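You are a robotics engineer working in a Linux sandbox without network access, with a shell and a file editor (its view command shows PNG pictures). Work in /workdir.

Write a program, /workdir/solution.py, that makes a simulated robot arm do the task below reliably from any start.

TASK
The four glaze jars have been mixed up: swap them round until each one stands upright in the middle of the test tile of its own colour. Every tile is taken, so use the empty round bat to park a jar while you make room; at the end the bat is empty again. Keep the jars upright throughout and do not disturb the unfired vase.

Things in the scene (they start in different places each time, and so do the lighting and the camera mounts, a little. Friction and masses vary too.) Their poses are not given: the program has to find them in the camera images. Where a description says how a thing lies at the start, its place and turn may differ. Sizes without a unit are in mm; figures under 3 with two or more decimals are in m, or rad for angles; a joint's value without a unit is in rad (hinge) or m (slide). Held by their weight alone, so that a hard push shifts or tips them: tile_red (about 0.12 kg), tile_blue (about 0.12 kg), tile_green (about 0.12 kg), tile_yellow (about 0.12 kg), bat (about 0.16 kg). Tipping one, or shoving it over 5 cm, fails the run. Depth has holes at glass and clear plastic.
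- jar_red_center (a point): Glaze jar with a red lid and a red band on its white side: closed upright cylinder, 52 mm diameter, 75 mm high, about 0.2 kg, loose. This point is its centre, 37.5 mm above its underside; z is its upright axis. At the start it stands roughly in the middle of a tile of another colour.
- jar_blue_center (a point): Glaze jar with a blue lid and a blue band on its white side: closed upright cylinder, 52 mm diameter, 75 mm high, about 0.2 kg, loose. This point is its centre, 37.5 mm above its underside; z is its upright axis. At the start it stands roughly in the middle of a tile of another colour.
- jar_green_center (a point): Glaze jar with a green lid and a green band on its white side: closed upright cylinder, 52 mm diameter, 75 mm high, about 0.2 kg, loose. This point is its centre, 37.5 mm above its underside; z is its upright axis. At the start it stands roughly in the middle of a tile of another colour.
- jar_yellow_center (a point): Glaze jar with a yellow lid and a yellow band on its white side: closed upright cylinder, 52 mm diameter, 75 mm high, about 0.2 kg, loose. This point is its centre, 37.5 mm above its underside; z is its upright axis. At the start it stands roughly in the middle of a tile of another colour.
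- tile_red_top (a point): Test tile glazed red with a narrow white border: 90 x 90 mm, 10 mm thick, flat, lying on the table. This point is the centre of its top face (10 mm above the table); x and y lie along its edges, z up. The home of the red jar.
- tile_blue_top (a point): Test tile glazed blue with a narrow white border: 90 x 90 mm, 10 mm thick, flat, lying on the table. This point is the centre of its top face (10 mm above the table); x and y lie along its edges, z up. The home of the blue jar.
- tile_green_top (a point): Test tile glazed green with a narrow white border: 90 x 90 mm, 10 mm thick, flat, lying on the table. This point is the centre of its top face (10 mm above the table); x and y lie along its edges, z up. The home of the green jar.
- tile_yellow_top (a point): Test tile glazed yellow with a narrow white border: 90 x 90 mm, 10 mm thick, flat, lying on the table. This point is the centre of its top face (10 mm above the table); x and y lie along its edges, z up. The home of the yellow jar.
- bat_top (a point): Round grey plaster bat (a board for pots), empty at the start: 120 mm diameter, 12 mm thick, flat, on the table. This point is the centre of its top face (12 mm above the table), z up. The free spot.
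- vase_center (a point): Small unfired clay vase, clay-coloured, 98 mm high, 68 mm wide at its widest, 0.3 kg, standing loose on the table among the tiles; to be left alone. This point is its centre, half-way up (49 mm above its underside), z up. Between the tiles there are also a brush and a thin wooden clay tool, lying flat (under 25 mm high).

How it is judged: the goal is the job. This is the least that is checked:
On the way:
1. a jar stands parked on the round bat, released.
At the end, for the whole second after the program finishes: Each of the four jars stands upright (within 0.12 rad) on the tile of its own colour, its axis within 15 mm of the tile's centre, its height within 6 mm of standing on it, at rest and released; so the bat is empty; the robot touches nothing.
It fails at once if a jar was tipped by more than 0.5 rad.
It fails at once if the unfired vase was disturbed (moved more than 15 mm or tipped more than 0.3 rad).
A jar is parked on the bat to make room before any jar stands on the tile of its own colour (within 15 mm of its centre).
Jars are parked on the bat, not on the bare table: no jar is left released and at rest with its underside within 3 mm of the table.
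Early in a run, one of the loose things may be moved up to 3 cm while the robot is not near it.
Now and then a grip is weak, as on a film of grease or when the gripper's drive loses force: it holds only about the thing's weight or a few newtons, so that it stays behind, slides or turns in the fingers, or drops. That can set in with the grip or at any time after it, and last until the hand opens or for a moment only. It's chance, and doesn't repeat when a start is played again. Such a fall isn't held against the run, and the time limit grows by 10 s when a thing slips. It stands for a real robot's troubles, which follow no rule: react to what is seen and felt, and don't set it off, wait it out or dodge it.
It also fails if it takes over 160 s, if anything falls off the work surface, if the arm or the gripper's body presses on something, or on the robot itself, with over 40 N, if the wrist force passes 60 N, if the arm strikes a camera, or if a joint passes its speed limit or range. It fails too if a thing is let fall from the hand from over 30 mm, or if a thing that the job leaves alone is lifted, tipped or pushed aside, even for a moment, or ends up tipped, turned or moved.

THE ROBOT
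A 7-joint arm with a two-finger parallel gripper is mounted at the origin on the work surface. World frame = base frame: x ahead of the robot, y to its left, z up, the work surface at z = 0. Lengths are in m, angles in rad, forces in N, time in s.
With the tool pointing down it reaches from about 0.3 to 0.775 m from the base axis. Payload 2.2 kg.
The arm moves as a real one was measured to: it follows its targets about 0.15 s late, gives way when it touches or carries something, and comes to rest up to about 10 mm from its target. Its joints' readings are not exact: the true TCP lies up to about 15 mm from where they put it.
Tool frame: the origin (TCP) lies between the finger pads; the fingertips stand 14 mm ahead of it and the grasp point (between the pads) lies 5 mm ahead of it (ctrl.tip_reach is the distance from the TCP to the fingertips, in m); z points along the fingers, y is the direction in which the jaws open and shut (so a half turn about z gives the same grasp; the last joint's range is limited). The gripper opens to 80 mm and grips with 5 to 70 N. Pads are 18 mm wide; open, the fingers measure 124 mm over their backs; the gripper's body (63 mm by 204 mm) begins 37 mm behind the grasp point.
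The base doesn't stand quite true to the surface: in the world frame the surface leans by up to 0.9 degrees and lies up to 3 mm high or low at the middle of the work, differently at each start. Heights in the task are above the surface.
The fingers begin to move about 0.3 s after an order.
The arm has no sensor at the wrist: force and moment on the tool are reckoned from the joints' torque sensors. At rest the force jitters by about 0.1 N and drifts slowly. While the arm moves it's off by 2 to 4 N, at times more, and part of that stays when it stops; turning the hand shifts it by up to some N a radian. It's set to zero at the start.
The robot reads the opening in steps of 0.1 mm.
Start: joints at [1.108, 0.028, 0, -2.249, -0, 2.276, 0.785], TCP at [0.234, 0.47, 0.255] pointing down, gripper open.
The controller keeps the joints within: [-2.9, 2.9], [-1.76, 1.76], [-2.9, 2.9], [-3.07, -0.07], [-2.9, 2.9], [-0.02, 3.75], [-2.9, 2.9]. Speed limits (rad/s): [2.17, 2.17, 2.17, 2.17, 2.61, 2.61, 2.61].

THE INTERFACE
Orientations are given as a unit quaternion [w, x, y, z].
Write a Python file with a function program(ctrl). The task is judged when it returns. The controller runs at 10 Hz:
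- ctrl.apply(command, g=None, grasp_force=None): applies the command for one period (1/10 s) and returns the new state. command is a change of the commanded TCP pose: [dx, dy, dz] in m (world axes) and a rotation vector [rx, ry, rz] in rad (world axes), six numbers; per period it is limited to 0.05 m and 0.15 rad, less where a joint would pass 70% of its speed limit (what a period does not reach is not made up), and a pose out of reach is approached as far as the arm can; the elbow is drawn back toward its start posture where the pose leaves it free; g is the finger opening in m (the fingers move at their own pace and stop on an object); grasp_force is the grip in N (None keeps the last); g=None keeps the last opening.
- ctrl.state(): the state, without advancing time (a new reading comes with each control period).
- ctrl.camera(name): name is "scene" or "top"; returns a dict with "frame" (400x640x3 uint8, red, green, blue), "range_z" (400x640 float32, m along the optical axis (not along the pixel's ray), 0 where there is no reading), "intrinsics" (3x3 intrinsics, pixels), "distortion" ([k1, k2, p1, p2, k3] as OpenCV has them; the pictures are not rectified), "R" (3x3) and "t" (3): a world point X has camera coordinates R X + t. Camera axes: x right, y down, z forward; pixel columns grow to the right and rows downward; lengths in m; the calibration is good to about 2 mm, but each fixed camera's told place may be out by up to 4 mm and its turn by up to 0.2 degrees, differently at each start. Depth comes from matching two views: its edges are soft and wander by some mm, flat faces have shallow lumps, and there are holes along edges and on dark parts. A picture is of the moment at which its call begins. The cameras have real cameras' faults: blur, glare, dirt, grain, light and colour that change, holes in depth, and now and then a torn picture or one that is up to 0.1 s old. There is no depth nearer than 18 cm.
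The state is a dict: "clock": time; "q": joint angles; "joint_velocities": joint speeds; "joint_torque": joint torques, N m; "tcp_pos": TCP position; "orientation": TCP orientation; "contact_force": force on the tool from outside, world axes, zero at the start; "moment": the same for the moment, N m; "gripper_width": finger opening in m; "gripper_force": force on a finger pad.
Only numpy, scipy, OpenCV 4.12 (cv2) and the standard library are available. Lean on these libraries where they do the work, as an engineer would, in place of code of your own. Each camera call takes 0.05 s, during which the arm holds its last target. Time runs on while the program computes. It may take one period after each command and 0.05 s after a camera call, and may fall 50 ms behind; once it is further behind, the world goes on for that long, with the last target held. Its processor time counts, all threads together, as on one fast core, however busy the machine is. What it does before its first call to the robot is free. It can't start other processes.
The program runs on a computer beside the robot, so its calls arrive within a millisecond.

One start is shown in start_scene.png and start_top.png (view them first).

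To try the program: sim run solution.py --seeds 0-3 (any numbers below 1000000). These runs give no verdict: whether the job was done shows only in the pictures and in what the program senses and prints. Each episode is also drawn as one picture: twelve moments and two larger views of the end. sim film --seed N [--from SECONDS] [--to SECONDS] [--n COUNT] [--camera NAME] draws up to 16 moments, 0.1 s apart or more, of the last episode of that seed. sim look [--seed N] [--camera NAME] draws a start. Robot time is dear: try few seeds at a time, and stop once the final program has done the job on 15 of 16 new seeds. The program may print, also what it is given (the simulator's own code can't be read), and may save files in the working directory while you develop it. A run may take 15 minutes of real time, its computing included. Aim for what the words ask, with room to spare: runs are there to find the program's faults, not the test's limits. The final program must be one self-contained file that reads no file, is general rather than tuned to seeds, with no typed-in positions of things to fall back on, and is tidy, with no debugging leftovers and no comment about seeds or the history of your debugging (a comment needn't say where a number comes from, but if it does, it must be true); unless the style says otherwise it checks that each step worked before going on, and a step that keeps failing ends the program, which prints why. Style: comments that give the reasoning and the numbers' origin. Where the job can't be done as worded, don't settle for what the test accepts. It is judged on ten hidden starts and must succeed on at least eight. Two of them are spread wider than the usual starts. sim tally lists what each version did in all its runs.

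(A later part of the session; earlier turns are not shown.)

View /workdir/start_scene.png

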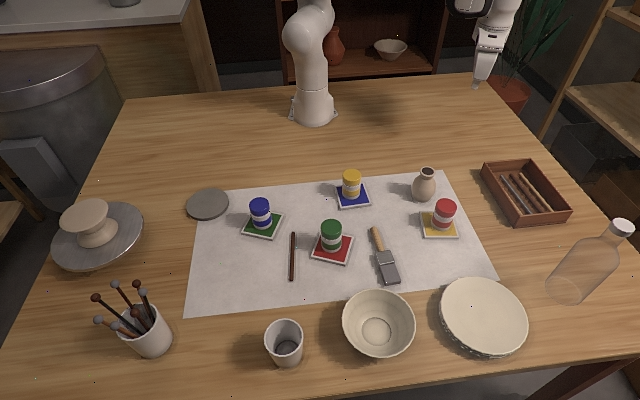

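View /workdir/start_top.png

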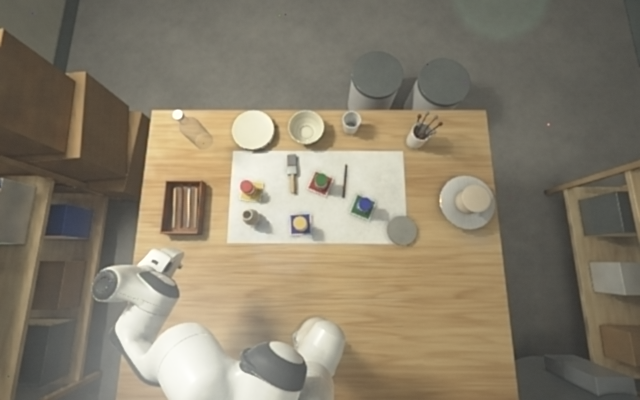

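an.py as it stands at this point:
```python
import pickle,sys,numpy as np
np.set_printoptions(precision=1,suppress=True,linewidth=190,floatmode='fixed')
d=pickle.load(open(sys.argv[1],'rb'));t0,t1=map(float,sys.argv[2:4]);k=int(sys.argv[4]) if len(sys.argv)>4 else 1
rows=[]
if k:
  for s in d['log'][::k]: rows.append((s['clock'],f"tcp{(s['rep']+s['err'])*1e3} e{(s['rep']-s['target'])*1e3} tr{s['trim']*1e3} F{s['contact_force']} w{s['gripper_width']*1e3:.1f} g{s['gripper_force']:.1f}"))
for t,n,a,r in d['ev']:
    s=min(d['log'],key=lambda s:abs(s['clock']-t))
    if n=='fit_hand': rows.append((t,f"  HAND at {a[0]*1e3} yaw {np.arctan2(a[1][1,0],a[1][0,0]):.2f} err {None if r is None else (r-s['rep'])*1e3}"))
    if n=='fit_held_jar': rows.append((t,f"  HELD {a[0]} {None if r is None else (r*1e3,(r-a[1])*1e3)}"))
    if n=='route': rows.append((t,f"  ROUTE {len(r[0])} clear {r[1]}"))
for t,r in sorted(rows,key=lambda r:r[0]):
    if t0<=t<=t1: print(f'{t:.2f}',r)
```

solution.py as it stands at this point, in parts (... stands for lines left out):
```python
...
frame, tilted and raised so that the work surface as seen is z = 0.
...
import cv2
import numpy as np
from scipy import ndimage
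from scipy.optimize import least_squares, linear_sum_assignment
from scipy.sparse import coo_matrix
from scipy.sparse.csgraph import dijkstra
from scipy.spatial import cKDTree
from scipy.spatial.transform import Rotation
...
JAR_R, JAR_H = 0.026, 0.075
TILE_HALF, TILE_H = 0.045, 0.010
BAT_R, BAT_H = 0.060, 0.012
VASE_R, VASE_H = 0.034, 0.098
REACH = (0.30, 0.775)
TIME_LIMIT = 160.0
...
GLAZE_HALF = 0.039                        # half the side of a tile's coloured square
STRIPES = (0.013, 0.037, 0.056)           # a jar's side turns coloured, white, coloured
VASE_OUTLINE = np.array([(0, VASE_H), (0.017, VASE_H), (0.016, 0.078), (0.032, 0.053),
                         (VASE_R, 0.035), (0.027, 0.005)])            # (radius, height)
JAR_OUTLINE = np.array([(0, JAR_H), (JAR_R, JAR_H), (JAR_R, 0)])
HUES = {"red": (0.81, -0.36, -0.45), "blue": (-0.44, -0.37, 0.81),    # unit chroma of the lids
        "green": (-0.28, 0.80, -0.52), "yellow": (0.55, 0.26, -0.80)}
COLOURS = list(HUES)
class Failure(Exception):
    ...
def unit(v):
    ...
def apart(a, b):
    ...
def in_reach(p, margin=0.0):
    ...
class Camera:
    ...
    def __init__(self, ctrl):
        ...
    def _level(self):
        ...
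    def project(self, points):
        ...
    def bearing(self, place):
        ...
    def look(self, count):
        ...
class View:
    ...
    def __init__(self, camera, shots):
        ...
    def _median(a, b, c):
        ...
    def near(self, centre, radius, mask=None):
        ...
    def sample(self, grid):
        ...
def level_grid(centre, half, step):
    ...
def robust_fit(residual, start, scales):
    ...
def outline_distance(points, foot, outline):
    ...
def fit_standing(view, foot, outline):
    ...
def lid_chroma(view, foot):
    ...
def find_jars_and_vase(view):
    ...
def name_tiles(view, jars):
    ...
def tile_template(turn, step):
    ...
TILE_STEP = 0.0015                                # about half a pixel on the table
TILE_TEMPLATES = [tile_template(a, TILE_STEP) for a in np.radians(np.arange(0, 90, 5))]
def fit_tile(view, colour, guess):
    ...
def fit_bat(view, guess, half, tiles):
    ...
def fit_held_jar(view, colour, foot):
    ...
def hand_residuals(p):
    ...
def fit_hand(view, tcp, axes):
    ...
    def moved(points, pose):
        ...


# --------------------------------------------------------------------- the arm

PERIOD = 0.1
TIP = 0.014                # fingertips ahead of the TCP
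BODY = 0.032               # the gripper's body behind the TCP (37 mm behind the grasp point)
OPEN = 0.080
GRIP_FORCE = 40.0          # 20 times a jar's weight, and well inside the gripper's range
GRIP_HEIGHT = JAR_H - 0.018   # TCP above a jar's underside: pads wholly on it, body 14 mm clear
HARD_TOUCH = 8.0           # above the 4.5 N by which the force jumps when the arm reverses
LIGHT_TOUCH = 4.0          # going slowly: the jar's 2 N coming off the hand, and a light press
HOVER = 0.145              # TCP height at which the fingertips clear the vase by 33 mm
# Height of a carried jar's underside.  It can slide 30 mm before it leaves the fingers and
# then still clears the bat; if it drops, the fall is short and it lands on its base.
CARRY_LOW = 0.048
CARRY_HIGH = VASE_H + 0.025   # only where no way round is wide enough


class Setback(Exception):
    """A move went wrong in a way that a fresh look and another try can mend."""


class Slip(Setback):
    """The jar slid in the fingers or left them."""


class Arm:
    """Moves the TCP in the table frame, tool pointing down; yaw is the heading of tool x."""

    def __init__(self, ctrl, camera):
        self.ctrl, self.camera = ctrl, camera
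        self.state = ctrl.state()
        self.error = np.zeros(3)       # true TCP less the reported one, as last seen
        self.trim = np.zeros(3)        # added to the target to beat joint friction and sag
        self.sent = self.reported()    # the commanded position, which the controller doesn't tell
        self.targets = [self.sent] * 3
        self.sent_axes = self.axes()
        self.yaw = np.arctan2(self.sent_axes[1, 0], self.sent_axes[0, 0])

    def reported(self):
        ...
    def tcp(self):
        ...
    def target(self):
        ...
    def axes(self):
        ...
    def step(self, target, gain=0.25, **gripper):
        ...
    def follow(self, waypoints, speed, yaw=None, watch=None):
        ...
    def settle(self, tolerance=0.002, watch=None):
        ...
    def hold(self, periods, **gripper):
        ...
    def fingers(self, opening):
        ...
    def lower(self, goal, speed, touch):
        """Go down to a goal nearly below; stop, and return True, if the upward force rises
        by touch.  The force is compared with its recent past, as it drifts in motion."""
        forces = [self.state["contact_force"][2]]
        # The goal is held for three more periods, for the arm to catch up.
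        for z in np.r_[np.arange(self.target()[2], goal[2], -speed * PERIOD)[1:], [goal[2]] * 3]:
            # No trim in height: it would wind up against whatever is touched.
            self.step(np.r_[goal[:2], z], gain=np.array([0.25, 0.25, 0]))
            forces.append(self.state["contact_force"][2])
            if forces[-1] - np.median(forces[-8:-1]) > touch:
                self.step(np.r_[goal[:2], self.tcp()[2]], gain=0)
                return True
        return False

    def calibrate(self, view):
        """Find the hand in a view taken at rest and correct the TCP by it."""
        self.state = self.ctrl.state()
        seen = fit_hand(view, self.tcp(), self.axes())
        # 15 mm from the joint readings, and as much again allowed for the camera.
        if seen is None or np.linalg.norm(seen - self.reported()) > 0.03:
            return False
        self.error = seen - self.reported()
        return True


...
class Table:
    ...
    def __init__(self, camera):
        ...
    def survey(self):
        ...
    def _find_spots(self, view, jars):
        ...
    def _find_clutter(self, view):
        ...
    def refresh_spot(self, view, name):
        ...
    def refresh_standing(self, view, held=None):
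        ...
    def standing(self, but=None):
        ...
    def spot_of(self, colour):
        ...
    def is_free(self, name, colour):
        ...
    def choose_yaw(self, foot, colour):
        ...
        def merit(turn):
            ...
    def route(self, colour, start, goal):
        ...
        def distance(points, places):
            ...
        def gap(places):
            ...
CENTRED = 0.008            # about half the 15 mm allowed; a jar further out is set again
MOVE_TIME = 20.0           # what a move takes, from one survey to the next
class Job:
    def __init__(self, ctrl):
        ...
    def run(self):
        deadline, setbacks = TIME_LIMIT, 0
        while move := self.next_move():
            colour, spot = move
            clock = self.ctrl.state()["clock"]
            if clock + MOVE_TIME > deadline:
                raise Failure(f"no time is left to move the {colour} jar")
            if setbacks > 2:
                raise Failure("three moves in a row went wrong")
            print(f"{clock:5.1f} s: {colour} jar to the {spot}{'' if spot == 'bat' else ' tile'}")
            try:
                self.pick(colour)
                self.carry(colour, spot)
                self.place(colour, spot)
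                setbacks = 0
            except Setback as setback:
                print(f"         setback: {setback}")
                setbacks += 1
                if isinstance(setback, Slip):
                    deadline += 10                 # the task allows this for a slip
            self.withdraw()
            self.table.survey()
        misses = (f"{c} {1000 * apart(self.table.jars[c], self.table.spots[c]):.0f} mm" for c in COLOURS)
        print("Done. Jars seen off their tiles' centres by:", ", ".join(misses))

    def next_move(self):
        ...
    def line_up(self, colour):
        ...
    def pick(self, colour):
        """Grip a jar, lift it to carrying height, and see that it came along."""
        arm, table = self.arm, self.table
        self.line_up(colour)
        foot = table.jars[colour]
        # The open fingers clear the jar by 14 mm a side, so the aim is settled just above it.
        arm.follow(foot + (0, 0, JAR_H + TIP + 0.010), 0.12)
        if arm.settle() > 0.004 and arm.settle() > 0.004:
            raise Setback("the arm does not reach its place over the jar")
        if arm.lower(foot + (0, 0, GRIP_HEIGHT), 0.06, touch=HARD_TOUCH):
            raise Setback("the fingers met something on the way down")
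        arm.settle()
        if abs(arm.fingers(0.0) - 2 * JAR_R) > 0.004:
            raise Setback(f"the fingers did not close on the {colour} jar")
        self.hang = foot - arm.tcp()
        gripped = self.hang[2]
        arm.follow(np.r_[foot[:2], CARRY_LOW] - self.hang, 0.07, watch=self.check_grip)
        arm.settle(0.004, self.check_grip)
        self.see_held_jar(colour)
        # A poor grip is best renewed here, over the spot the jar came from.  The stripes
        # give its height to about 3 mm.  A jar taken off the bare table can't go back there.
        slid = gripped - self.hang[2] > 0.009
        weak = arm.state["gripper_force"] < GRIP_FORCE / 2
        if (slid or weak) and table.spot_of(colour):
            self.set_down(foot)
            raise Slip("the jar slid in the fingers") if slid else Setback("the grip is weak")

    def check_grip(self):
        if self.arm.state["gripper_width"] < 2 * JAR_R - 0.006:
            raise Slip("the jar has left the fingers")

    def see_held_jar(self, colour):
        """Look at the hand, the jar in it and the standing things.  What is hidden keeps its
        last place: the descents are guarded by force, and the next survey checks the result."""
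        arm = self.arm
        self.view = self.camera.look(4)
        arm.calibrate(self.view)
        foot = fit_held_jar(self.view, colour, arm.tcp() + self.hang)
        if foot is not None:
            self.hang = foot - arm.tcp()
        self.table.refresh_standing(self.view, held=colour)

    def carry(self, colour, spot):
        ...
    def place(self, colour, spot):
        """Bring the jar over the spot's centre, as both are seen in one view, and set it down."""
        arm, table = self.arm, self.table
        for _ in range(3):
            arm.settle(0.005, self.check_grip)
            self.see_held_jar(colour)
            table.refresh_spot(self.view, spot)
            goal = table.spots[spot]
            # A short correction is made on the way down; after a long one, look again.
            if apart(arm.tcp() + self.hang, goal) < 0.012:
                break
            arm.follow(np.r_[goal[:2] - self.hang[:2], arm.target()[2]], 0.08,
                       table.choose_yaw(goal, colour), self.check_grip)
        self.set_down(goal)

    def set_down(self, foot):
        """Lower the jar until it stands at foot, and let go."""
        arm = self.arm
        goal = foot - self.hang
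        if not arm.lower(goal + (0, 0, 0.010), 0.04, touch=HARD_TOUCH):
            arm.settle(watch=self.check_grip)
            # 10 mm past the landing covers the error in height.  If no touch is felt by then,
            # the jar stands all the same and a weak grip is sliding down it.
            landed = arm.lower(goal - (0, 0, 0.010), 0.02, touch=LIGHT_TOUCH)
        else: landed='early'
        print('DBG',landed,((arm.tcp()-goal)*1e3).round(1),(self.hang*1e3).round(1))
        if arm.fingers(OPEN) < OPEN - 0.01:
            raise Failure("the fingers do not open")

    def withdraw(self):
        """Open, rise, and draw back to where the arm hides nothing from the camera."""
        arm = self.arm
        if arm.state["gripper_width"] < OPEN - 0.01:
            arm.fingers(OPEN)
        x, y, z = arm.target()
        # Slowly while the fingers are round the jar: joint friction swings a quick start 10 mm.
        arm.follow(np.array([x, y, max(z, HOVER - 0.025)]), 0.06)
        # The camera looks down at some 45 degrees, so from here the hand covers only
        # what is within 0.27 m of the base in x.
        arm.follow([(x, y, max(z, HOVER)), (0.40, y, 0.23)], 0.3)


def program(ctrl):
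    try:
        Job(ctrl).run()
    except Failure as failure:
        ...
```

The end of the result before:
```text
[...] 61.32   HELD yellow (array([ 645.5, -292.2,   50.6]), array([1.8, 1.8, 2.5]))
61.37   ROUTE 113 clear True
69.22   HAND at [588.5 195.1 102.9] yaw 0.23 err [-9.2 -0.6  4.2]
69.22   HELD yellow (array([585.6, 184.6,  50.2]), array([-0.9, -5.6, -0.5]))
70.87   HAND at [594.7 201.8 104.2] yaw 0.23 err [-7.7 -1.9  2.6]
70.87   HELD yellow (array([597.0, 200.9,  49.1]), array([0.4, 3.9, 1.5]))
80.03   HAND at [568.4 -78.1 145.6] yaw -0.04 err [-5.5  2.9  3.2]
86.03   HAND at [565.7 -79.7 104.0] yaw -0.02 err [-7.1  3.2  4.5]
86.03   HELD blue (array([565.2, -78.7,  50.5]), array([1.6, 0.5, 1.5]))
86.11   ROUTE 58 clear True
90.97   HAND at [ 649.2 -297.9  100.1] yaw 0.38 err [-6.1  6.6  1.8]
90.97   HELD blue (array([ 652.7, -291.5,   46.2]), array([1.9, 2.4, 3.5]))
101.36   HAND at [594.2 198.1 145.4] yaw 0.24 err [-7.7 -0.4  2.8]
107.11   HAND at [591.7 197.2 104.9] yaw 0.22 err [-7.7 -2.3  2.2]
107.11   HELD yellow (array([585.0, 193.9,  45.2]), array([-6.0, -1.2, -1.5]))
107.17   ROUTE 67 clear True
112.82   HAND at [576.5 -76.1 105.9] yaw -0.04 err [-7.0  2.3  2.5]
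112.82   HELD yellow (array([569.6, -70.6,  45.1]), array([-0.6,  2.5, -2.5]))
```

```bash
cd /workdir; python3 - <<'E'
s=open('solution.py').read()
def rep(a,b):
    global s
    assert s.count(a)==1,(s.count(a),a)
    s=s.replace(a,b)
def between(a,b,new):
    global s
    i=s.index(a);j=s.index(b,i);s=s[:i]+new+s[j:]
rep("OPEN = 0.080\n","""OPEN = 0.080
# The fingers are told to close only 7 mm past the jar.  If it slips out they then stay
# apart, instead of snapping shut on its rim and levering it over.
SHUT = 2 * JAR_R - 0.007
TEST_LIFT = 0.016          # enough to see a jar stay behind while the pads are still on it
""")
rep("CARRY_LOW = 0.048","CARRY_LOW = 0.052")
rep('''class Slip(Setback):
    """The jar slid in the fingers or left them."""
''','''class Dropped(Setback):
    """The jar has left the fingers."""


class PoorGrip(Setback):
    """The jar is still between the fingers, but not safely held."""
''')
rep("isinstance(setback, Slip)","isinstance(setback, Dropped)")
rep("        self.sent = self.reported() ","        self.down_trim = self.trim     # the trim that the last descent needed\n        self.sent = self.reported() ")
rep('''            forces.append(self.state["contact_force"][2])
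''','''            self.down_trim = self.trim
            forces.append(self.state["contact_force"][2])
''')
rep('''    def calibrate(self''','''    def reverse(self):
        """Get ready to rise after a descent.  Friction changes sides in the shoulder and elbow,
        which would swing the hand outwards; in the arm's records the trim that follows a
        descent ends up 11 mm further in and 9 mm higher.  Most of that is given at once."""
        self.trim = self.down_trim + np.r_[-0.009 * unit(self.sent[:2]), 0.006]

    def calibrate(self''')
between("        if arm.lower(foot + (0, 0, GRIP_HEIGHT)","    def see_held_jar",'''        for _ in range(3):
            if arm.lower(foot + (0, 0, GRIP_HEIGHT), 0.06, touch=HARD_TOUCH):
                raise Setback("the fingers met something on the way down")
            arm.settle(0.0025)
            if abs(arm.fingers(SHUT) - 2 * JAR_R) > 0.003:
                raise Setback(f"the fingers did not close on the {colour} jar")
            try:
                return self.lift(colour, foot)
            except PoorGrip as poor:
                # Here, over the spot it came from, the jar can safely be gripped anew.
                print(f"         gripping again: {poor}")
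                self.set_down(foot)
        raise Setback(f"no firm grip could be had on the {colour} jar")

    def lift(self, colour, foot):
        """Raise a gripped jar a little, see that it came along, then raise it to carry."""
        arm = self.arm

        def watch():
            self.check_grip()
            if arm.state["gripper_force"] < 0.6 * GRIP_FORCE:
                raise PoorGrip("the pads have lost force")

        self.hang = foot - arm.tcp()
        gripped = self.hang[2]
        watch()
        arm.reverse()
        arm.follow(arm.target() + (0, 0, TEST_LIFT), 0.05, watch=watch)
        arm.settle(0.005, watch)
        self.see_held_jar(colour)
        # The stripes give the jar's height to about 3 mm.
        if gripped - self.hang[2] > TEST_LIFT / 2:
            raise PoorGrip("the jar slid in the fingers")
        arm.follow(np.r_[arm.target()[:2], CARRY_LOW - self.hang[2]], 0.08, watch=watch)

    def check_grip(self):
        if self.empty_handed():
            raise Dropped("the jar has left the fingers")

    def empty_handed(self):
        return self.arm.state["gripper_width"] < SHUT + 0.003

''')
rep('''        """Grip a jar, lift it to carrying height, and see that it came along."""''','''        """Grip a jar and lift it to carrying height."""''')
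rep('''        foot = fit_held_jar(self.view, colour, arm.tcp() + self.hang)
        if foot is not None:
            self.hang = foot - arm.tcp()
''','''        for slide in (0, 0.025):                   # if not where it was, it may have slid down
            foot = fit_held_jar(self.view, colour, arm.tcp() + self.hang - (0, 0, slide))
            if foot is not None:
                self.hang = foot - arm.tcp()
                break
''')
rep('''        if not arm.lower(goal + (0, 0, 0.010), 0.04, touch=HARD_TOUCH):
            arm.settle(watch=self.check_grip)
''','''        landed = False
        if arm.target()[2] > goal[2] + 0.020:
            landed = arm.lower(goal + (0, 0, 0.010), 0.05, touch=HARD_TOUCH)
            if not landed:
                arm.settle(0.0025, self.check_grip)
        if not landed:
''')
between('''        """Open, rise, and draw back''',"        # The camera looks down",'''        """Let go, rise, and draw back to where the arm hides nothing from the camera."""
        arm = self.arm
        # Empty fingers may rest on a dropped jar's lid, and would drag it over if opened there.
        if not self.empty_handed() and arm.state["gripper_width"] < OPEN - 0.01:
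            arm.fingers(OPEN)
        if arm.state["gripper_width"] > OPEN - 0.01 and arm.target()[2] < HOVER - 0.05:
            arm.reverse()
        x, y, z = arm.target()
        # Gently while the fingers are round the jar.
        arm.follow(np.array([x, y, max(z + 0.01, HOVER - 0.025)]), 0.08)
        arm.hold(1, g=OPEN)
''')
rep("[(x, y, max(z, HOVER)), (0.40","[(x, y, max(z + 0.01, HOVER)), (0.40")
open('solution.py','w').write(s)
E
cat solution.py devtail.py > dev.py; sim run dev.py --seeds 12;  python3 an.py data/r0363371.pkl 6 21
```

```text
seed 12: ran (120.02 s, 2.73 s of it while the program computed)
  peaks (forces smoothed over 0.04 s; joint_speed as a share of its limit): {'wrist_N': 7.17, 'joint_speed': 0.54}
  printed:
      0.8 s: red jar to the bat
    DBG True [ 0.4 -0.1 -0.7] [  1.    0.7 -58.8]
     20.8 s: yellow jar to the yellow tile
    DBG True [ 0.2  0.1 -0.3] [ -0.9   1.9 -56.6]
     39.5 s: red jar to the red tile
    DBG True [-0.3  0.4  1.1] [  0.6   0.6 -55.1]
     57.0 s: green jar to the bat
    DBG True [ 0.1 -0.  -1.6] [ -1.1  -0.5 -58. ]
     75.9 s: blue jar to the blue tile
    DBG True [-0.2 -0.3  1.3] [  0.3  -0.8 -55.9]
     99.0 s: green jar to the green tile
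    DBG True [-0.1  0.2  1.7] [ -0.3   1.  -54.7]
    Done. Jars seen off their tiles' centres by: red 1 mm, blue 3 mm, green 2 mm, yellow 0 mm
    log data/r0363371.pkl
seed 12 drawn, picture: /workdir/pics/film_21_12.png
1 run
6.03 tcp[674.6  20.7 108.4] e[1.6 0.1 0.5] tr[ 8.4 -0.8 -1.7] F[-1.2  1.8  0.3] w80.5 g0.0
6.13 tcp[675.4  20.7 108.4] e[2.4 0.0 0.5] tr[ 8.0 -0.8 -1.8] F[-0.7  1.8  0.5] w80.5 g0.0
6.23 tcp[675.4  20.6 108.1] e[ 2.5 -0.0  0.2] tr[ 7.4 -0.8 -2.0] F[-1.0  1.4  0.5] w80.5 g0.0
6.33 tcp[675.3  20.6 107.9] e[ 2.4 -0.0  0.0] tr[ 6.8 -0.8 -2.0] F[-0.9  1.2  0.4] w80.5 g0.0
6.43 tcp[675.3  20.6 107.7] e[ 2.3 -0.0 -0.1] tr[ 6.2 -0.8 -2.0] F[-0.4  1.1  0.3] w80.5 g0.0
6.53 tcp[675.2  20.6 107.6] e[ 2.2 -0.0 -0.2] tr[ 5.6 -0.8 -2.0] F[-0.5  1.1  0.4] w80.5 g0.0
6.63 tcp[675.2  20.6 107.5] e[ 2.2 -0.0 -0.4] tr[ 5.0 -0.8 -1.9] F[-0.4  0.8  0.6] w80.5 g0.0
6.73 tcp[675.1  20.6 107.4] e[ 2.1 -0.0 -0.5] tr[ 4.5 -0.8 -1.8] F[-0.3  0.9  0.8] w80.5 g0.0
6.83 tcp[675.1  20.6 107.2] e[ 2.1 -0.0  5.4] tr[ 3.9 -0.8 -1.7] F[-0.1  0.8  1.1] w80.5 g0.0
6.93 tcp[674.3  20.6 105.5] e[ 1.3 -0.0  9.7] tr[ 3.4 -0.8 -1.7] F[0.7 1.1 2.2] w80.5 g0.0
7.03 tcp[672.4  20.5 100.4] e[-0.6 -0.1 10.5] tr[ 3.1 -0.8 -1.7] F[0.5 1.4 1.7] w80.5 g0.0
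7.13 tcp[671.3  20.4  93.4] e[-1.6 -0.2  9.6] tr[ 3.2 -0.8 -1.7] F[-0.4  0.7  1.5] w80.5 g0.0
7.23 tcp[670.7  20.3  86.4] e[-2.3 -0.3  8.5] tr[ 3.7 -0.7 -1.7] F[-1.2  1.1  1.8] w80.5 g0.0
7.33 tcp[670.3  20.4  80.1] e[-2.7 -0.2  8.2] tr[ 4.2 -0.7 -1.7] F[-1.9  0.6  1.6] w80.5 g0.0
7.43 tcp[669.9  20.5  74.4] e[-3.1 -0.2  8.6] tr[ 4.9 -0.6 -1.7] F[-0.7  0.3  1.7] w80.5 g0.0
7.53 tcp[669.6  20.5  69.1] e[-3.4 -0.1  3.2] tr[ 5.7 -0.6 -1.7] F[-1.4  0.6  1.5] w80.5 g0.0
7.63 tcp[670.2  20.6  65.6] e[-2.8 -0.0 -0.3] tr[ 6.5 -0.5 -1.7] F[-1.0  0.4  1.3] w80.5 g0.0
7.73 tcp[671.8  20.7  65.3] e[-1.2  0.0 -0.5] tr[ 7.2 -0.5 -1.7] F[-1.9  0.3  0.6] w80.5 g0.0
7.83 tcp[673.4  20.7  66.5] e[0.4 0.1 0.7] tr[ 7.5 -0.5 -1.6] F[-1.6  0.6  0.4] w80.5 g0.0
7.93 tcp[674.1  20.7  67.2] e[1.2 0.1 1.3] tr[ 7.4 -0.6 -1.8] F[-1.3  0.3  0.1] w80.5 g0.0
8.03 tcp[674.2  20.7  67.1] e[1.2 0.0 1.2] tr[ 7.1 -0.6 -2.1] F[-1.4  0.5  0.5] w80.5 g0.0
8.13 tcp[674.0  20.6  66.7] e[1.0 0.0 0.8] tr[ 7.1 -0.6 -2.1] F[-1.2  0.5  0.2] w80.5 g0.0
8.23 tcp[673.8  20.6  66.3] e[ 0.8 -0.0  0.4] tr[ 7.1 -0.6 -2.1] F[-1.0  0.8  0.1] w80.5 g0.0
8.33 tcp[673.8  20.6  66.2] e[ 0.8 -0.0  0.4] tr[ 7.1 -0.6 -2.1] F[-1.1  0.5  0.2] w74.4 g0.0
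8.43 tcp[673.8  20.6  66.2] e[0.8 0.0 0.4] tr[ 7.1 -0.6 -2.1] F[-1.1  0.5  0.3] w64.8 g0.0
8.53 tcp[673.8  20.6  66.2] e[ 0.8 -0.0  0.3] tr[ 7.1 -0.6 -2.1] F[-1.1  0.6  0.2] w54.8 g0.0
8.63 tcp[673.8  20.6  66.2] e[0.8 0.0 0.3] tr[ 7.1 -0.6 -2.1] F[-1.3  0.7  0.5] w51.3 g40.0
8.73 tcp[673.8  20.7  66.2] e[0.8 0.0 0.3] tr[ 7.1 -0.6 -2.1] F[-1.7  0.7  0.9] w51.3 g40.0
8.83 tcp[673.8  20.6  66.2] e[0.8 0.0 0.2] tr[-1.8 -0.8  4.3] F[-1.8  0.8  1.3] w51.3 g40.0
8.93 tcp[673.8  20.6  66.2] e[ 0.8  0.0 -0.5] tr[-2.0 -0.8  4.2] F[-0.8  0.9  0.3] w51.3 g40.0
9.03 tcp[673.8  20.6  66.2] e[ 0.8  0.0 -2.1] tr[-2.2 -0.8  4.1] F[-0.8  1.0 -0.2] w51.3 g40.0
9.13 tcp[673.5  20.6  66.3] e[ 0.6 -0.1 -4.6] tr[-2.4 -0.8  4.1] F[-0.7  1.0 -1.0] w51.3 g40.0
9.23 tcp[673.3  20.4  66.9] e[ 0.3 -0.2 -7.0] tr[-2.5 -0.7  4.5] F[-0.6  0.3 -1.3] w51.3 g40.0
9.33 tcp[673.8  20.4  69.3] e[ 0.8 -0.2 -7.5] tr[-2.6 -0.7  5.1] F[-0.8  0.3 -1.8] w51.3 g40.0
9.43 tcp[674.6  20.5  73.1] e[ 1.6 -0.1 -6.3] tr[-2.8 -0.6  5.9] F[-1.2  0.1 -3.1] w51.3 g40.0
9.53 tcp[675.0  20.7  77.1] e[ 2.0  0.1 -4.0] tr[-3.2 -0.6  6.5] F[-0.9 -0.1 -2.1] w51.3 g40.0
9.63 tcp[674.9  20.8  80.2] e[ 1.9  0.2 -1.5] tr[-3.7 -0.6  6.7] F[-0.6  0.4 -2.2] w51.3 g40.0
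9.73 tcp[674.1  20.8  81.9] e[1.2 0.2 0.0] tr[-4.2 -0.7  6.7] F[-1.1  0.9 -2.1] w51.3 g40.0
9.83 tcp[673.2  20.8  82.2] e[0.2 0.1 0.3] tr[-4.5 -0.7  6.6] F[-0.6  1.0 -2.2] w51.3 g40.0
9.93 tcp[672.4  20.7  81.8] e[-0.6  0.1 -0.1] tr[-4.5 -0.8  6.5] F[-0.7  0.8 -1.8] w51.3 g40.0
10.18   HAND at [671.9  20.6  81.4] yaw -0.21 err [-4.6  1.2  1.4]
10.18   HELD red (array([672.1,  19.9,  25.7]), array([3.5, 0.5, 0.5]))
10.28 tcp[669.5  19.5  82.6] e[-1.0 -0.0 -0.6] tr[-4.4 -0.8  6.5] F[-0.5  1.3 -2.2] w51.3 g40.0
10.38 tcp[669.5  19.5  82.6] e[-1.0  0.0 -1.6] tr[-4.1 -0.8  6.6] F[-0.4  1.1 -2.0] w51.3 g40.0
10.48 tcp[669.7  19.5  83.2] e[-0.8  0.0 -3.8] tr[-3.9 -0.8  6.7] F[-0.9  1.0 -2.6] w51.3 g40.0
10.58 tcp[670.3  19.5  84.9] e[-0.1  0.1 -6.2] tr[-3.7 -0.8  6.8] F[-1.0  0.8 -2.8] w51.3 g40.0
10.68 tcp[671.6  19.6  88.3] e[ 1.2  0.1 -7.6] tr[-3.6 -0.8  7.0] F[-1.4  1.2 -2.5] w51.3 g40.0
10.78 tcp[673.1  19.7  93.2] e[ 2.6  0.2 -7.5] tr[-3.9 -0.8  7.2] F[-1.7  0.5 -2.6] w51.3 g40.0
10.88 tcp[673.5  19.8  98.4] e[ 3.0  0.3 -6.4] tr[-4.6 -0.9  7.3] F[-1.6 -0.6 -2.6] w51.3 g40.0
10.98 tcp[673.2  19.7 103.5] e[ 2.7  0.2 -4.1] tr[-5.3 -0.9  7.3] F[-1.6  0.1 -2.7] w51.3 g40.0
11.08 tcp[672.2  19.7 107.3] e[ 1.7  0.2 -1.4] tr[-6.0 -1.0  7.1] F[-0.3  1.4 -3.1] w51.3 g40.0
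11.18 tcp[671.1  19.6 109.2] e[0.6 0.1 0.4] tr[-6.5 -1.0  6.8] F[-1.1  0.3 -3.1] w51.3 g40.0
11.18   ROUTE 24 clear True
11.28 tcp[669.9  19.5 109.4] e[-0.4 -0.2  0.5] tr[-6.6 -1.1  6.5] F[-0.9  0.2 -2.5] w51.3 g40.0
11.38 tcp[668.9  19.6 108.6] e[ 1.1 -1.5 -0.3] tr[-6.4 -1.1  6.4] F[-0.8 -0.1 -1.9] w51.3 g40.0
11.48 tcp[667.5  20.3 107.7] e[ 5.9 -4.5 -1.1] tr[-6.1 -1.1  6.4] F[-0.0 -0.3 -0.9] w51.3 g40.0
11.58 tcp[664.1  22.6 106.8] e[12.9 -8.4 -2.0] tr[-5.7 -1.0  6.7] F[ 0.3  1.0 -0.9] w51.3 g40.0
11.68 tcp[657.0  27.4 106.2] e[ 19.8 -12.1  -2.6] tr[-5.5 -1.0  7.2] F[ 0.9  0.5 -1.4] w51.3 g40.0
11.78 tcp[645.5  34.8 106.1] e[ 24.9 -13.8  -2.7] tr[-5.7 -0.8  7.9] F[1.0 0.8 0.1] w51.3 g40.0
11.88 tcp[631.1  44.5 106.6] e[ 28.2 -11.6  -2.2] tr[-6.0 -0.7  8.6] F[ 0.3  0.8 -2.0] w51.3 g40.0
11.98 tcp[614.0  54.6 107.1] e[29.3 -8.0 -1.7] tr[-6.6 -0.8  9.1] F[ 1.4  0.6 -1.7] w51.3 g40.0
12.08 tcp[595.2  62.4 107.6] e[28.4 -7.2 -1.3] tr[-7.1 -1.4  9.6] F[ 0.0  1.6 -3.2] w51.3 g40.0
12.18 tcp[575.9  68.2 108.1] e[27.2 -8.0 -0.8] tr[-7.5 -2.1  9.9] F[ 0.1 -0.5 -1.9] w51.3 g40.0
12.28 tcp[556.6  73.4 108.6] e[26.6 -7.4 -0.3] tr[-7.5 -2.7 10.1] F[ 1.1  1.2 -1.6] w51.3 g40.0
12.38 tcp[537.3  78.2 108.9] e[26.0 -7.6  0.0] tr[-7.2 -2.8 10.1] F[-0.5  0.6 -2.3] w51.3 g40.0
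12.48 tcp[518.2  82.5 108.9] e[ 24.8 -10.3   0.1] tr[-6.7 -2.7 10.1] F[ 0.7  1.0 -1.5] w51.3 g40.0
12.58 tcp[499.7  88.0 109.0] e[ 22.9 -13.8   0.2] tr[-6.1 -2.5 10.1] F[-0.3  1.1 -1.8] w51.3 g40.0
12.68 tcp[482.1  96.1 109.3] e[ 19.6 -14.0   0.5] tr[-5.4 -2.2 10.1] F[-0.8  1.2 -1.4] w51.3 g40.0
12.78 tcp[466.3 105.7 109.9] e[14.8 -9.2  1.0] tr[-4.7 -1.9  9.9] F[-0.1  1.4 -2.3] w51.3 g40.0
12.88 tcp[453.4 113.2 110.5] e[ 8.9 -2.8  1.6] tr[-3.9 -1.8  9.7] F[-0.8  2.4 -0.9] w51.3 g40.0
12.98 tcp[444.4 116.1 111.0] e[ 2.7 -0.4  2.2] tr[-2.9 -2.0  9.3] F[-0.3  2.6 -1.7] w51.3 g40.0
13.08 tcp[439.8 115.5 111.6] e[-1.5 -1.0  2.8] tr[-2.0 -2.2  8.7] F[-0.7  1.2 -1.9] w51.3 g40.0
13.18 tcp[438.7 115.2 112.0] e[-2.6 -1.3  3.2] tr[-1.2 -2.0  8.0] F[-0.7  2.4 -1.7] w51.3 g40.0
13.28 tcp[439.1 115.3 112.2] e[-2.3 -1.2  3.3] tr[-0.5 -1.7  7.2] F[-0.9  2.1 -1.7] w51.3 g40.0
13.48   HAND at [439.4 115.4 112.3] yaw -0.28 err [-2.7 -3.1  2.5]
13.48   HELD red (array([441.6, 112.0,  54.0]), array([-2.3,  0.4, -2.5]))
13.65 tcp[441.3 111.2 113.4] e[-1.8 -1.2  3.5] tr[ 0.0 -1.4  6.4] F[-1.3  2.0 -1.6] w51.3 g40.0
13.75 tcp[441.3 111.2 113.4] e[-0.9 -2.0  3.5] tr[ 0.5 -1.1  5.5] F[-1.3  2.2 -1.6] w51.3 g40.0
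13.85 tcp[441.3 111.2 113.4] e[ 1.2 -3.7  3.5] tr[ 1.0 -0.8  4.7] F[-1.2  2.1 -1.5] w51.3 g40.0
13.95 tcp[440.8 111.6 113.1] e[ 3.3 -5.6  3.2] tr[ 1.3 -0.4  3.8] F[-0.7  1.3 -0.8] w51.3 g40.0
14.05 tcp[438.9 113.6 112.2] e[ 4.3 -6.0  2.3] tr[1.4 0.2 3.0] F[-0.5  1.0 -0.8] w51.3 g40.0
14.15 tcp[436.3 116.7 111.1] e[ 3.6 -4.6  1.2] tr[1.4 0.8 2.4] F[-0.3  0.7 -0.6] w51.3 g40.0
14.25 tcp[433.8 119.8 110.0] e[ 2.0 -2.3  0.1] tr[1.3 1.3 2.1] F[-0.5  0.6 -1.9] w51.3 g40.0
14.35 tcp[432.2 121.8 109.4] e[ 0.6 -0.3 -0.5] tr[1.3 1.4 2.1] F[-0.3  0.7 -1.3] w51.3 g40.0
14.45 tcp[431.8 122.5 109.2] e[ 0.1  0.4 -0.7] tr[1.3 1.4 2.2] F[-0.2  0.3 -0.9] w51.3 g40.0
14.65   HAND at [431.9 122.6 109.2] yaw -0.28 err [-2.8 -4.2  2.8]
14.65   HELD red (array([432.9, 122.1,  50.6]), array([ 0.7, -0.1,  0.5]))
14.82 tcp[431.9 121.4 109.5] e[-2.1 -0.9  4.3] tr[1.2 1.3 2.4] F[-0.2  0.2 -1.0] w51.3 g40.0
14.93 tcp[432.1 121.5 109.4] e[-1.8 -0.8  9.3] tr[1.2 1.2 2.4] F[-0.6  0.2 -0.5] w51.3 g40.0
15.03 tcp[432.1 121.6 107.4] e[-1.9 -0.7 12.3] tr[1.3 1.2 2.4] F[-0.5  0.4 -0.3] w51.3 g40.0
15.12 tcp[431.5 121.6 102.7] e[-2.5 -0.7 12.6] tr[1.8 1.4 2.4] F[-0.7  0.8 -1.4] w51.3 g40.0
15.22 tcp[430.8 121.6  96.8] e[-3.1 -0.7 11.7] tr[2.4 1.6 2.4] F[-1.7  0.4 -1.3] w51.3 g40.0
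15.32 tcp[430.2 121.7  91.0] e[-3.7 -0.6 10.2] tr[3.2 1.8 2.4] F[-0.5  0.3 -0.7] w51.3 g40.0
15.43 tcp[430.1 121.8  86.2] e[-3.9 -0.5  5.4] tr[4.1 1.9 2.4] F[-0.8  1.7 -0.9] w51.3 g40.0
15.53 tcp[431.0 122.2  83.5] e[-2.9 -0.1  2.7] tr[5.1 2.0 2.4] F[-1.2  1.7 -0.5] w51.3 g40.0
15.62 tcp[432.8 122.7  83.3] e[-1.2  0.4  2.5] tr[5.9 2.1 2.4] F[-2.0  2.2 -1.0] w51.3 g40.0
15.72 tcp[434.3 123.2  84.0] e[0.3 0.9 3.2] tr[6.2 1.9 1.8] F[-2.0  1.7 -1.3] w51.3 g40.0
15.82 tcp[434.8 123.2  84.2] e[0.8 0.9 3.4] tr[6.1 1.7 1.0] F[-2.2  1.7 -1.5] w51.3 g40.0
15.93 tcp[434.6 122.9  83.8] e[0.6 0.6 3.0] tr[5.9 1.5 0.1] F[-2.6  1.6 -1.8] w51.3 g40.0
16.02 tcp[434.2 122.5  82.9] e[0.2 0.2 2.1] tr[ 5.7  1.4 -0.6] F[-2.3  1.7 -1.5] w51.3 g40.0
16.12 tcp[433.9 122.2  82.0] e[-0.1 -0.1  1.1] tr[ 5.7  1.3 -1.1] F[-2.4  1.6 -0.4] w51.3 g40.0
16.23 tcp[433.8 122.1  81.2] e[-0.2 -0.2  0.4] tr[ 5.7  1.3 -1.4] F[-1.6  1.6 -0.2] w51.3 g40.0
16.32 tcp[433.8 122.1  80.7] e[-0.2 -0.3  1.9] tr[ 5.7  1.4 -1.5] F[-0.9  1.3 -0.0] w51.3 g40.0
16.43 tcp[433.8 122.1  80.0] e[-0.2 -0.2  3.2] tr[ 5.8  1.5 -1.5] F[-1.3  1.2  0.2] w51.3 g40.0
16.52 tcp[433.6 122.1  78.4] e[-0.4 -0.2  3.6] tr[ 5.8  1.5 -1.5] F[-1.2  1.2 -0.2] w51.3 g40.0
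16.62 tcp[433.4 122.1  76.3] e[-0.5 -0.2  3.4] tr[ 5.9  1.6 -1.5] F[-1.4  1.6 -0.5] w51.3 g40.0
16.73 tcp[433.5 122.2  74.0] e[-0.5 -0.1  3.2] tr[ 6.0  1.6 -1.5] F[-0.5  1.2  0.0] w51.3 g40.0
16.82 tcp[433.7 122.2  71.9] e[-0.3 -0.1  3.0] tr[ 6.2  1.6 -1.5] F[-0.8  1.2  0.5] w51.3 g40.0
16.93 tcp[434.0 122.2  70.0] e[ 0.0 -0.1  3.2] tr[ 6.2  1.7 -1.5] F[-6.1 -1.8 16.2] w51.3 g40.0
17.02 tcp[434.4 122.2  70.1] e[ 0.4 -0.1  0.1] tr[ 6.2  1.7 -1.5] F[-2.5  0.4  4.0] w51.3 g40.0
17.12 tcp[434.6 122.3  70.2] e[0.6 0.0 0.2] tr[ 6.2  1.7 -1.5] F[-1.1  1.0 -0.1] w51.3 g40.0
17.23 tcp[434.7 122.5  70.2] e[0.7 0.2 0.2] tr[ 6.2  1.7 -1.5] F[-1.3  0.7 -0.2] w51.3 g40.0
17.32 tcp[434.7 122.5  70.2] e[0.7 0.2 0.2] tr[ 6.2  1.7 -1.5] F[-1.4  0.7 -0.5] w51.3 g40.0
17.43 tcp[435.0 122.6  70.4] e[1.0 0.3 0.4] tr[ 6.2  1.7 -1.5] F[-1.3  0.8  0.7] w57.6 g0.0
17.52 tcp[435.5 122.7  70.7] e[1.6 0.4 0.6] tr[ 6.2  1.7 -1.5] F[-1.3  0.8  0.4] w67.1 g0.0
17.62 tcp[435.6 122.8  70.7] e[1.7 0.5 0.7] tr[ 6.2  1.7 -1.5] F[-1.4  0.6  0.3] w76.7 g0.0
17.73 tcp[435.6 122.8  70.7] e[1.7 0.4 0.7] tr[ 6.2  1.7 -1.5] F[-1.4  0.5  0.3] w79.6 g0.0
17.82 tcp[435.6 122.7  70.7] e[1.7 0.4 0.7] tr[ 6.2  1.7 -1.5] F[-1.4  0.5  0.2] w80.0 g0.0
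17.93 tcp[435.6 122.7  70.7] e[1.7 0.4 0.7] tr[ 6.2  1.7 -1.5] F[-1.5  0.6  0.4] w80.0 g0.0
18.02 tcp[435.6 122.7  70.7] e[1.7 0.4 0.6] tr[-2.4 -0.8  4.5] F[-1.5  0.6  0.4] w80.0 g0.0
18.12 tcp[434.9 122.5  70.3] e[ 0.9  0.2 -0.9] tr[-2.8 -0.9  4.3] F[-1.1  0.4  0.2] w80.0 g0.0
18.23 tcp[433.1 122.0  69.5] e[-0.9 -0.3 -4.3] tr[-3.1 -1.0  4.2] F[-1.3  1.3 -0.1] w80.0 g0.0
18.32 tcp[432.8 122.0  70.3] e[-1.2 -0.3 -8.0] tr[-2.8 -0.9  4.5] F[-1.3  1.6 -0.3] w80.0 g0.0
18.43 tcp[434.1 122.4  73.5] e[  0.1   0.1 -10.9] tr[-2.5 -0.8  5.1] F[-1.4  0.4 -0.8] w80.0 g0.0
18.52 tcp[436.2 123.0  78.9] e[  2.2   0.7 -12.5] tr[-2.6 -0.9  5.7] F[-2.5  0.5 -1.6] w80.0 g0.0
18.62 tcp[437.7 123.5  85.8] e[  3.7   1.2 -12.8] tr[-3.1 -1.0  6.3] F[-0.2  0.7 -1.4] w80.0 g0.0
18.73 tcp[438.0 123.5  93.6] e[  4.0   1.2 -12.0] tr[-4.1 -1.3  6.9] F[ 0.1  1.3 -0.0] w80.0 g0.0
18.82 tcp[437.5 123.3 101.8] e[ 3.5  0.9 -9.9] tr[-5.1 -1.6  7.2] F[-0.4  1.6 -0.1] w80.0 g0.0
18.93 tcp[436.4 122.8 109.6] e[ 2.4  0.5 -6.6] tr[-5.9 -1.8  7.3] F[-0.5  0.8  0.1] w80.0 g0.0
19.02 tcp[434.9 122.4 115.8] e[ 1.0  0.0 -3.0] tr[-6.5 -2.0  7.0] F[-0.5  0.8 -0.9] w80.0 g0.0
19.12 tcp[433.4 121.9 119.9] e[-0.5 -0.4  0.1] tr[-6.8 -2.0  6.6] F[-0.5  1.9 -0.2] w80.0 g0.0
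19.23 tcp[432.2 121.6 121.7] e[-1.7 -0.7  1.7] tr[-6.6 -1.9  6.0] F[-0.2  2.5 -0.3] w80.0 g0.0
19.32 tcp[431.5 121.4 121.7] e[-2.4 -0.9  1.7] tr[-6.2 -1.7  5.4] F[ 0.0  2.8 -0.3] w80.0 g0.0
19.43 tcp[431.2 121.3 121.5] e[-2.8 -1.0  0.9] tr[-6.2 -1.7  5.4] F[0.3 2.6 0.1] w80.0 g0.0
19.52 tcp[431.2 121.3 121.5] e[-2.8 -1.0 -4.0] tr[-5.5 -1.5  5.0] F[0.3 2.7 0.0] w80.0 g0.0
19.62 tcp[431.4 121.4 122.2] e[ -2.5  -0.9 -15.0] tr[-4.8 -1.2  4.7] F[-0.1  2.5 -0.8] w80.0 g0.0
19.73 tcp[432.4 121.7 127.2] e[  2.4  -0.6 -27.8] tr[-4.2 -1.0  4.9] F[-0.3  1.1 -2.2] w80.0 g0.0
19.82 tcp[433.8 122.4 139.7] e[ 12.1   0.1 -36.2] tr[-3.8 -0.8  6.0] F[-0.2  1.6 -2.1] w80.0 g0.0
19.93 tcp[432.5 123.2 159.8] e[ 19.2   0.9 -37.1] tr[-4.3 -0.9  7.5] F[-0.7  1.3 -1.2] w80.0 g0.0
20.02 tcp[427.7 124.1 184.7] e[ 21.4   1.8 -29.4] tr[-5.9 -1.1  8.9] F[ 0.1  1.6 -0.5] w80.0 g0.0
20.12 tcp[418.9 123.9 208.9] e[ 16.8   1.6 -16.1] tr[-8.5 -1.5  9.4] F[ 0.1  1.3 -0.1] w80.0 g0.0
20.23 tcp[408.3 122.5 227.1] e[ 8.1  0.2 -2.4] tr[-10.8  -1.9   8.5] F[0.7 2.6 0.5] w80.0 g0.0
20.32 tcp[399.1 120.7 236.4] e[-0.9 -1.6  6.4] tr[-11.8  -2.0   6.6] F[-0.2  1.0 -0.1] w80.0 g0.0
20.86 tcp[390.2 118.1 234.8] e[-10.1  -3.8   5.0] tr[-11.3  -1.6   4.3] F[ 0.2  2.8 -0.2] w80.0 g0.0
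20.96 tcp[390.1 118.1 234.8] e[-12.5  -0.3   6.1] tr[-8.8 -0.5  3.0] F[ 0.2  2.7 -0.1] w80.0 g0.0
```

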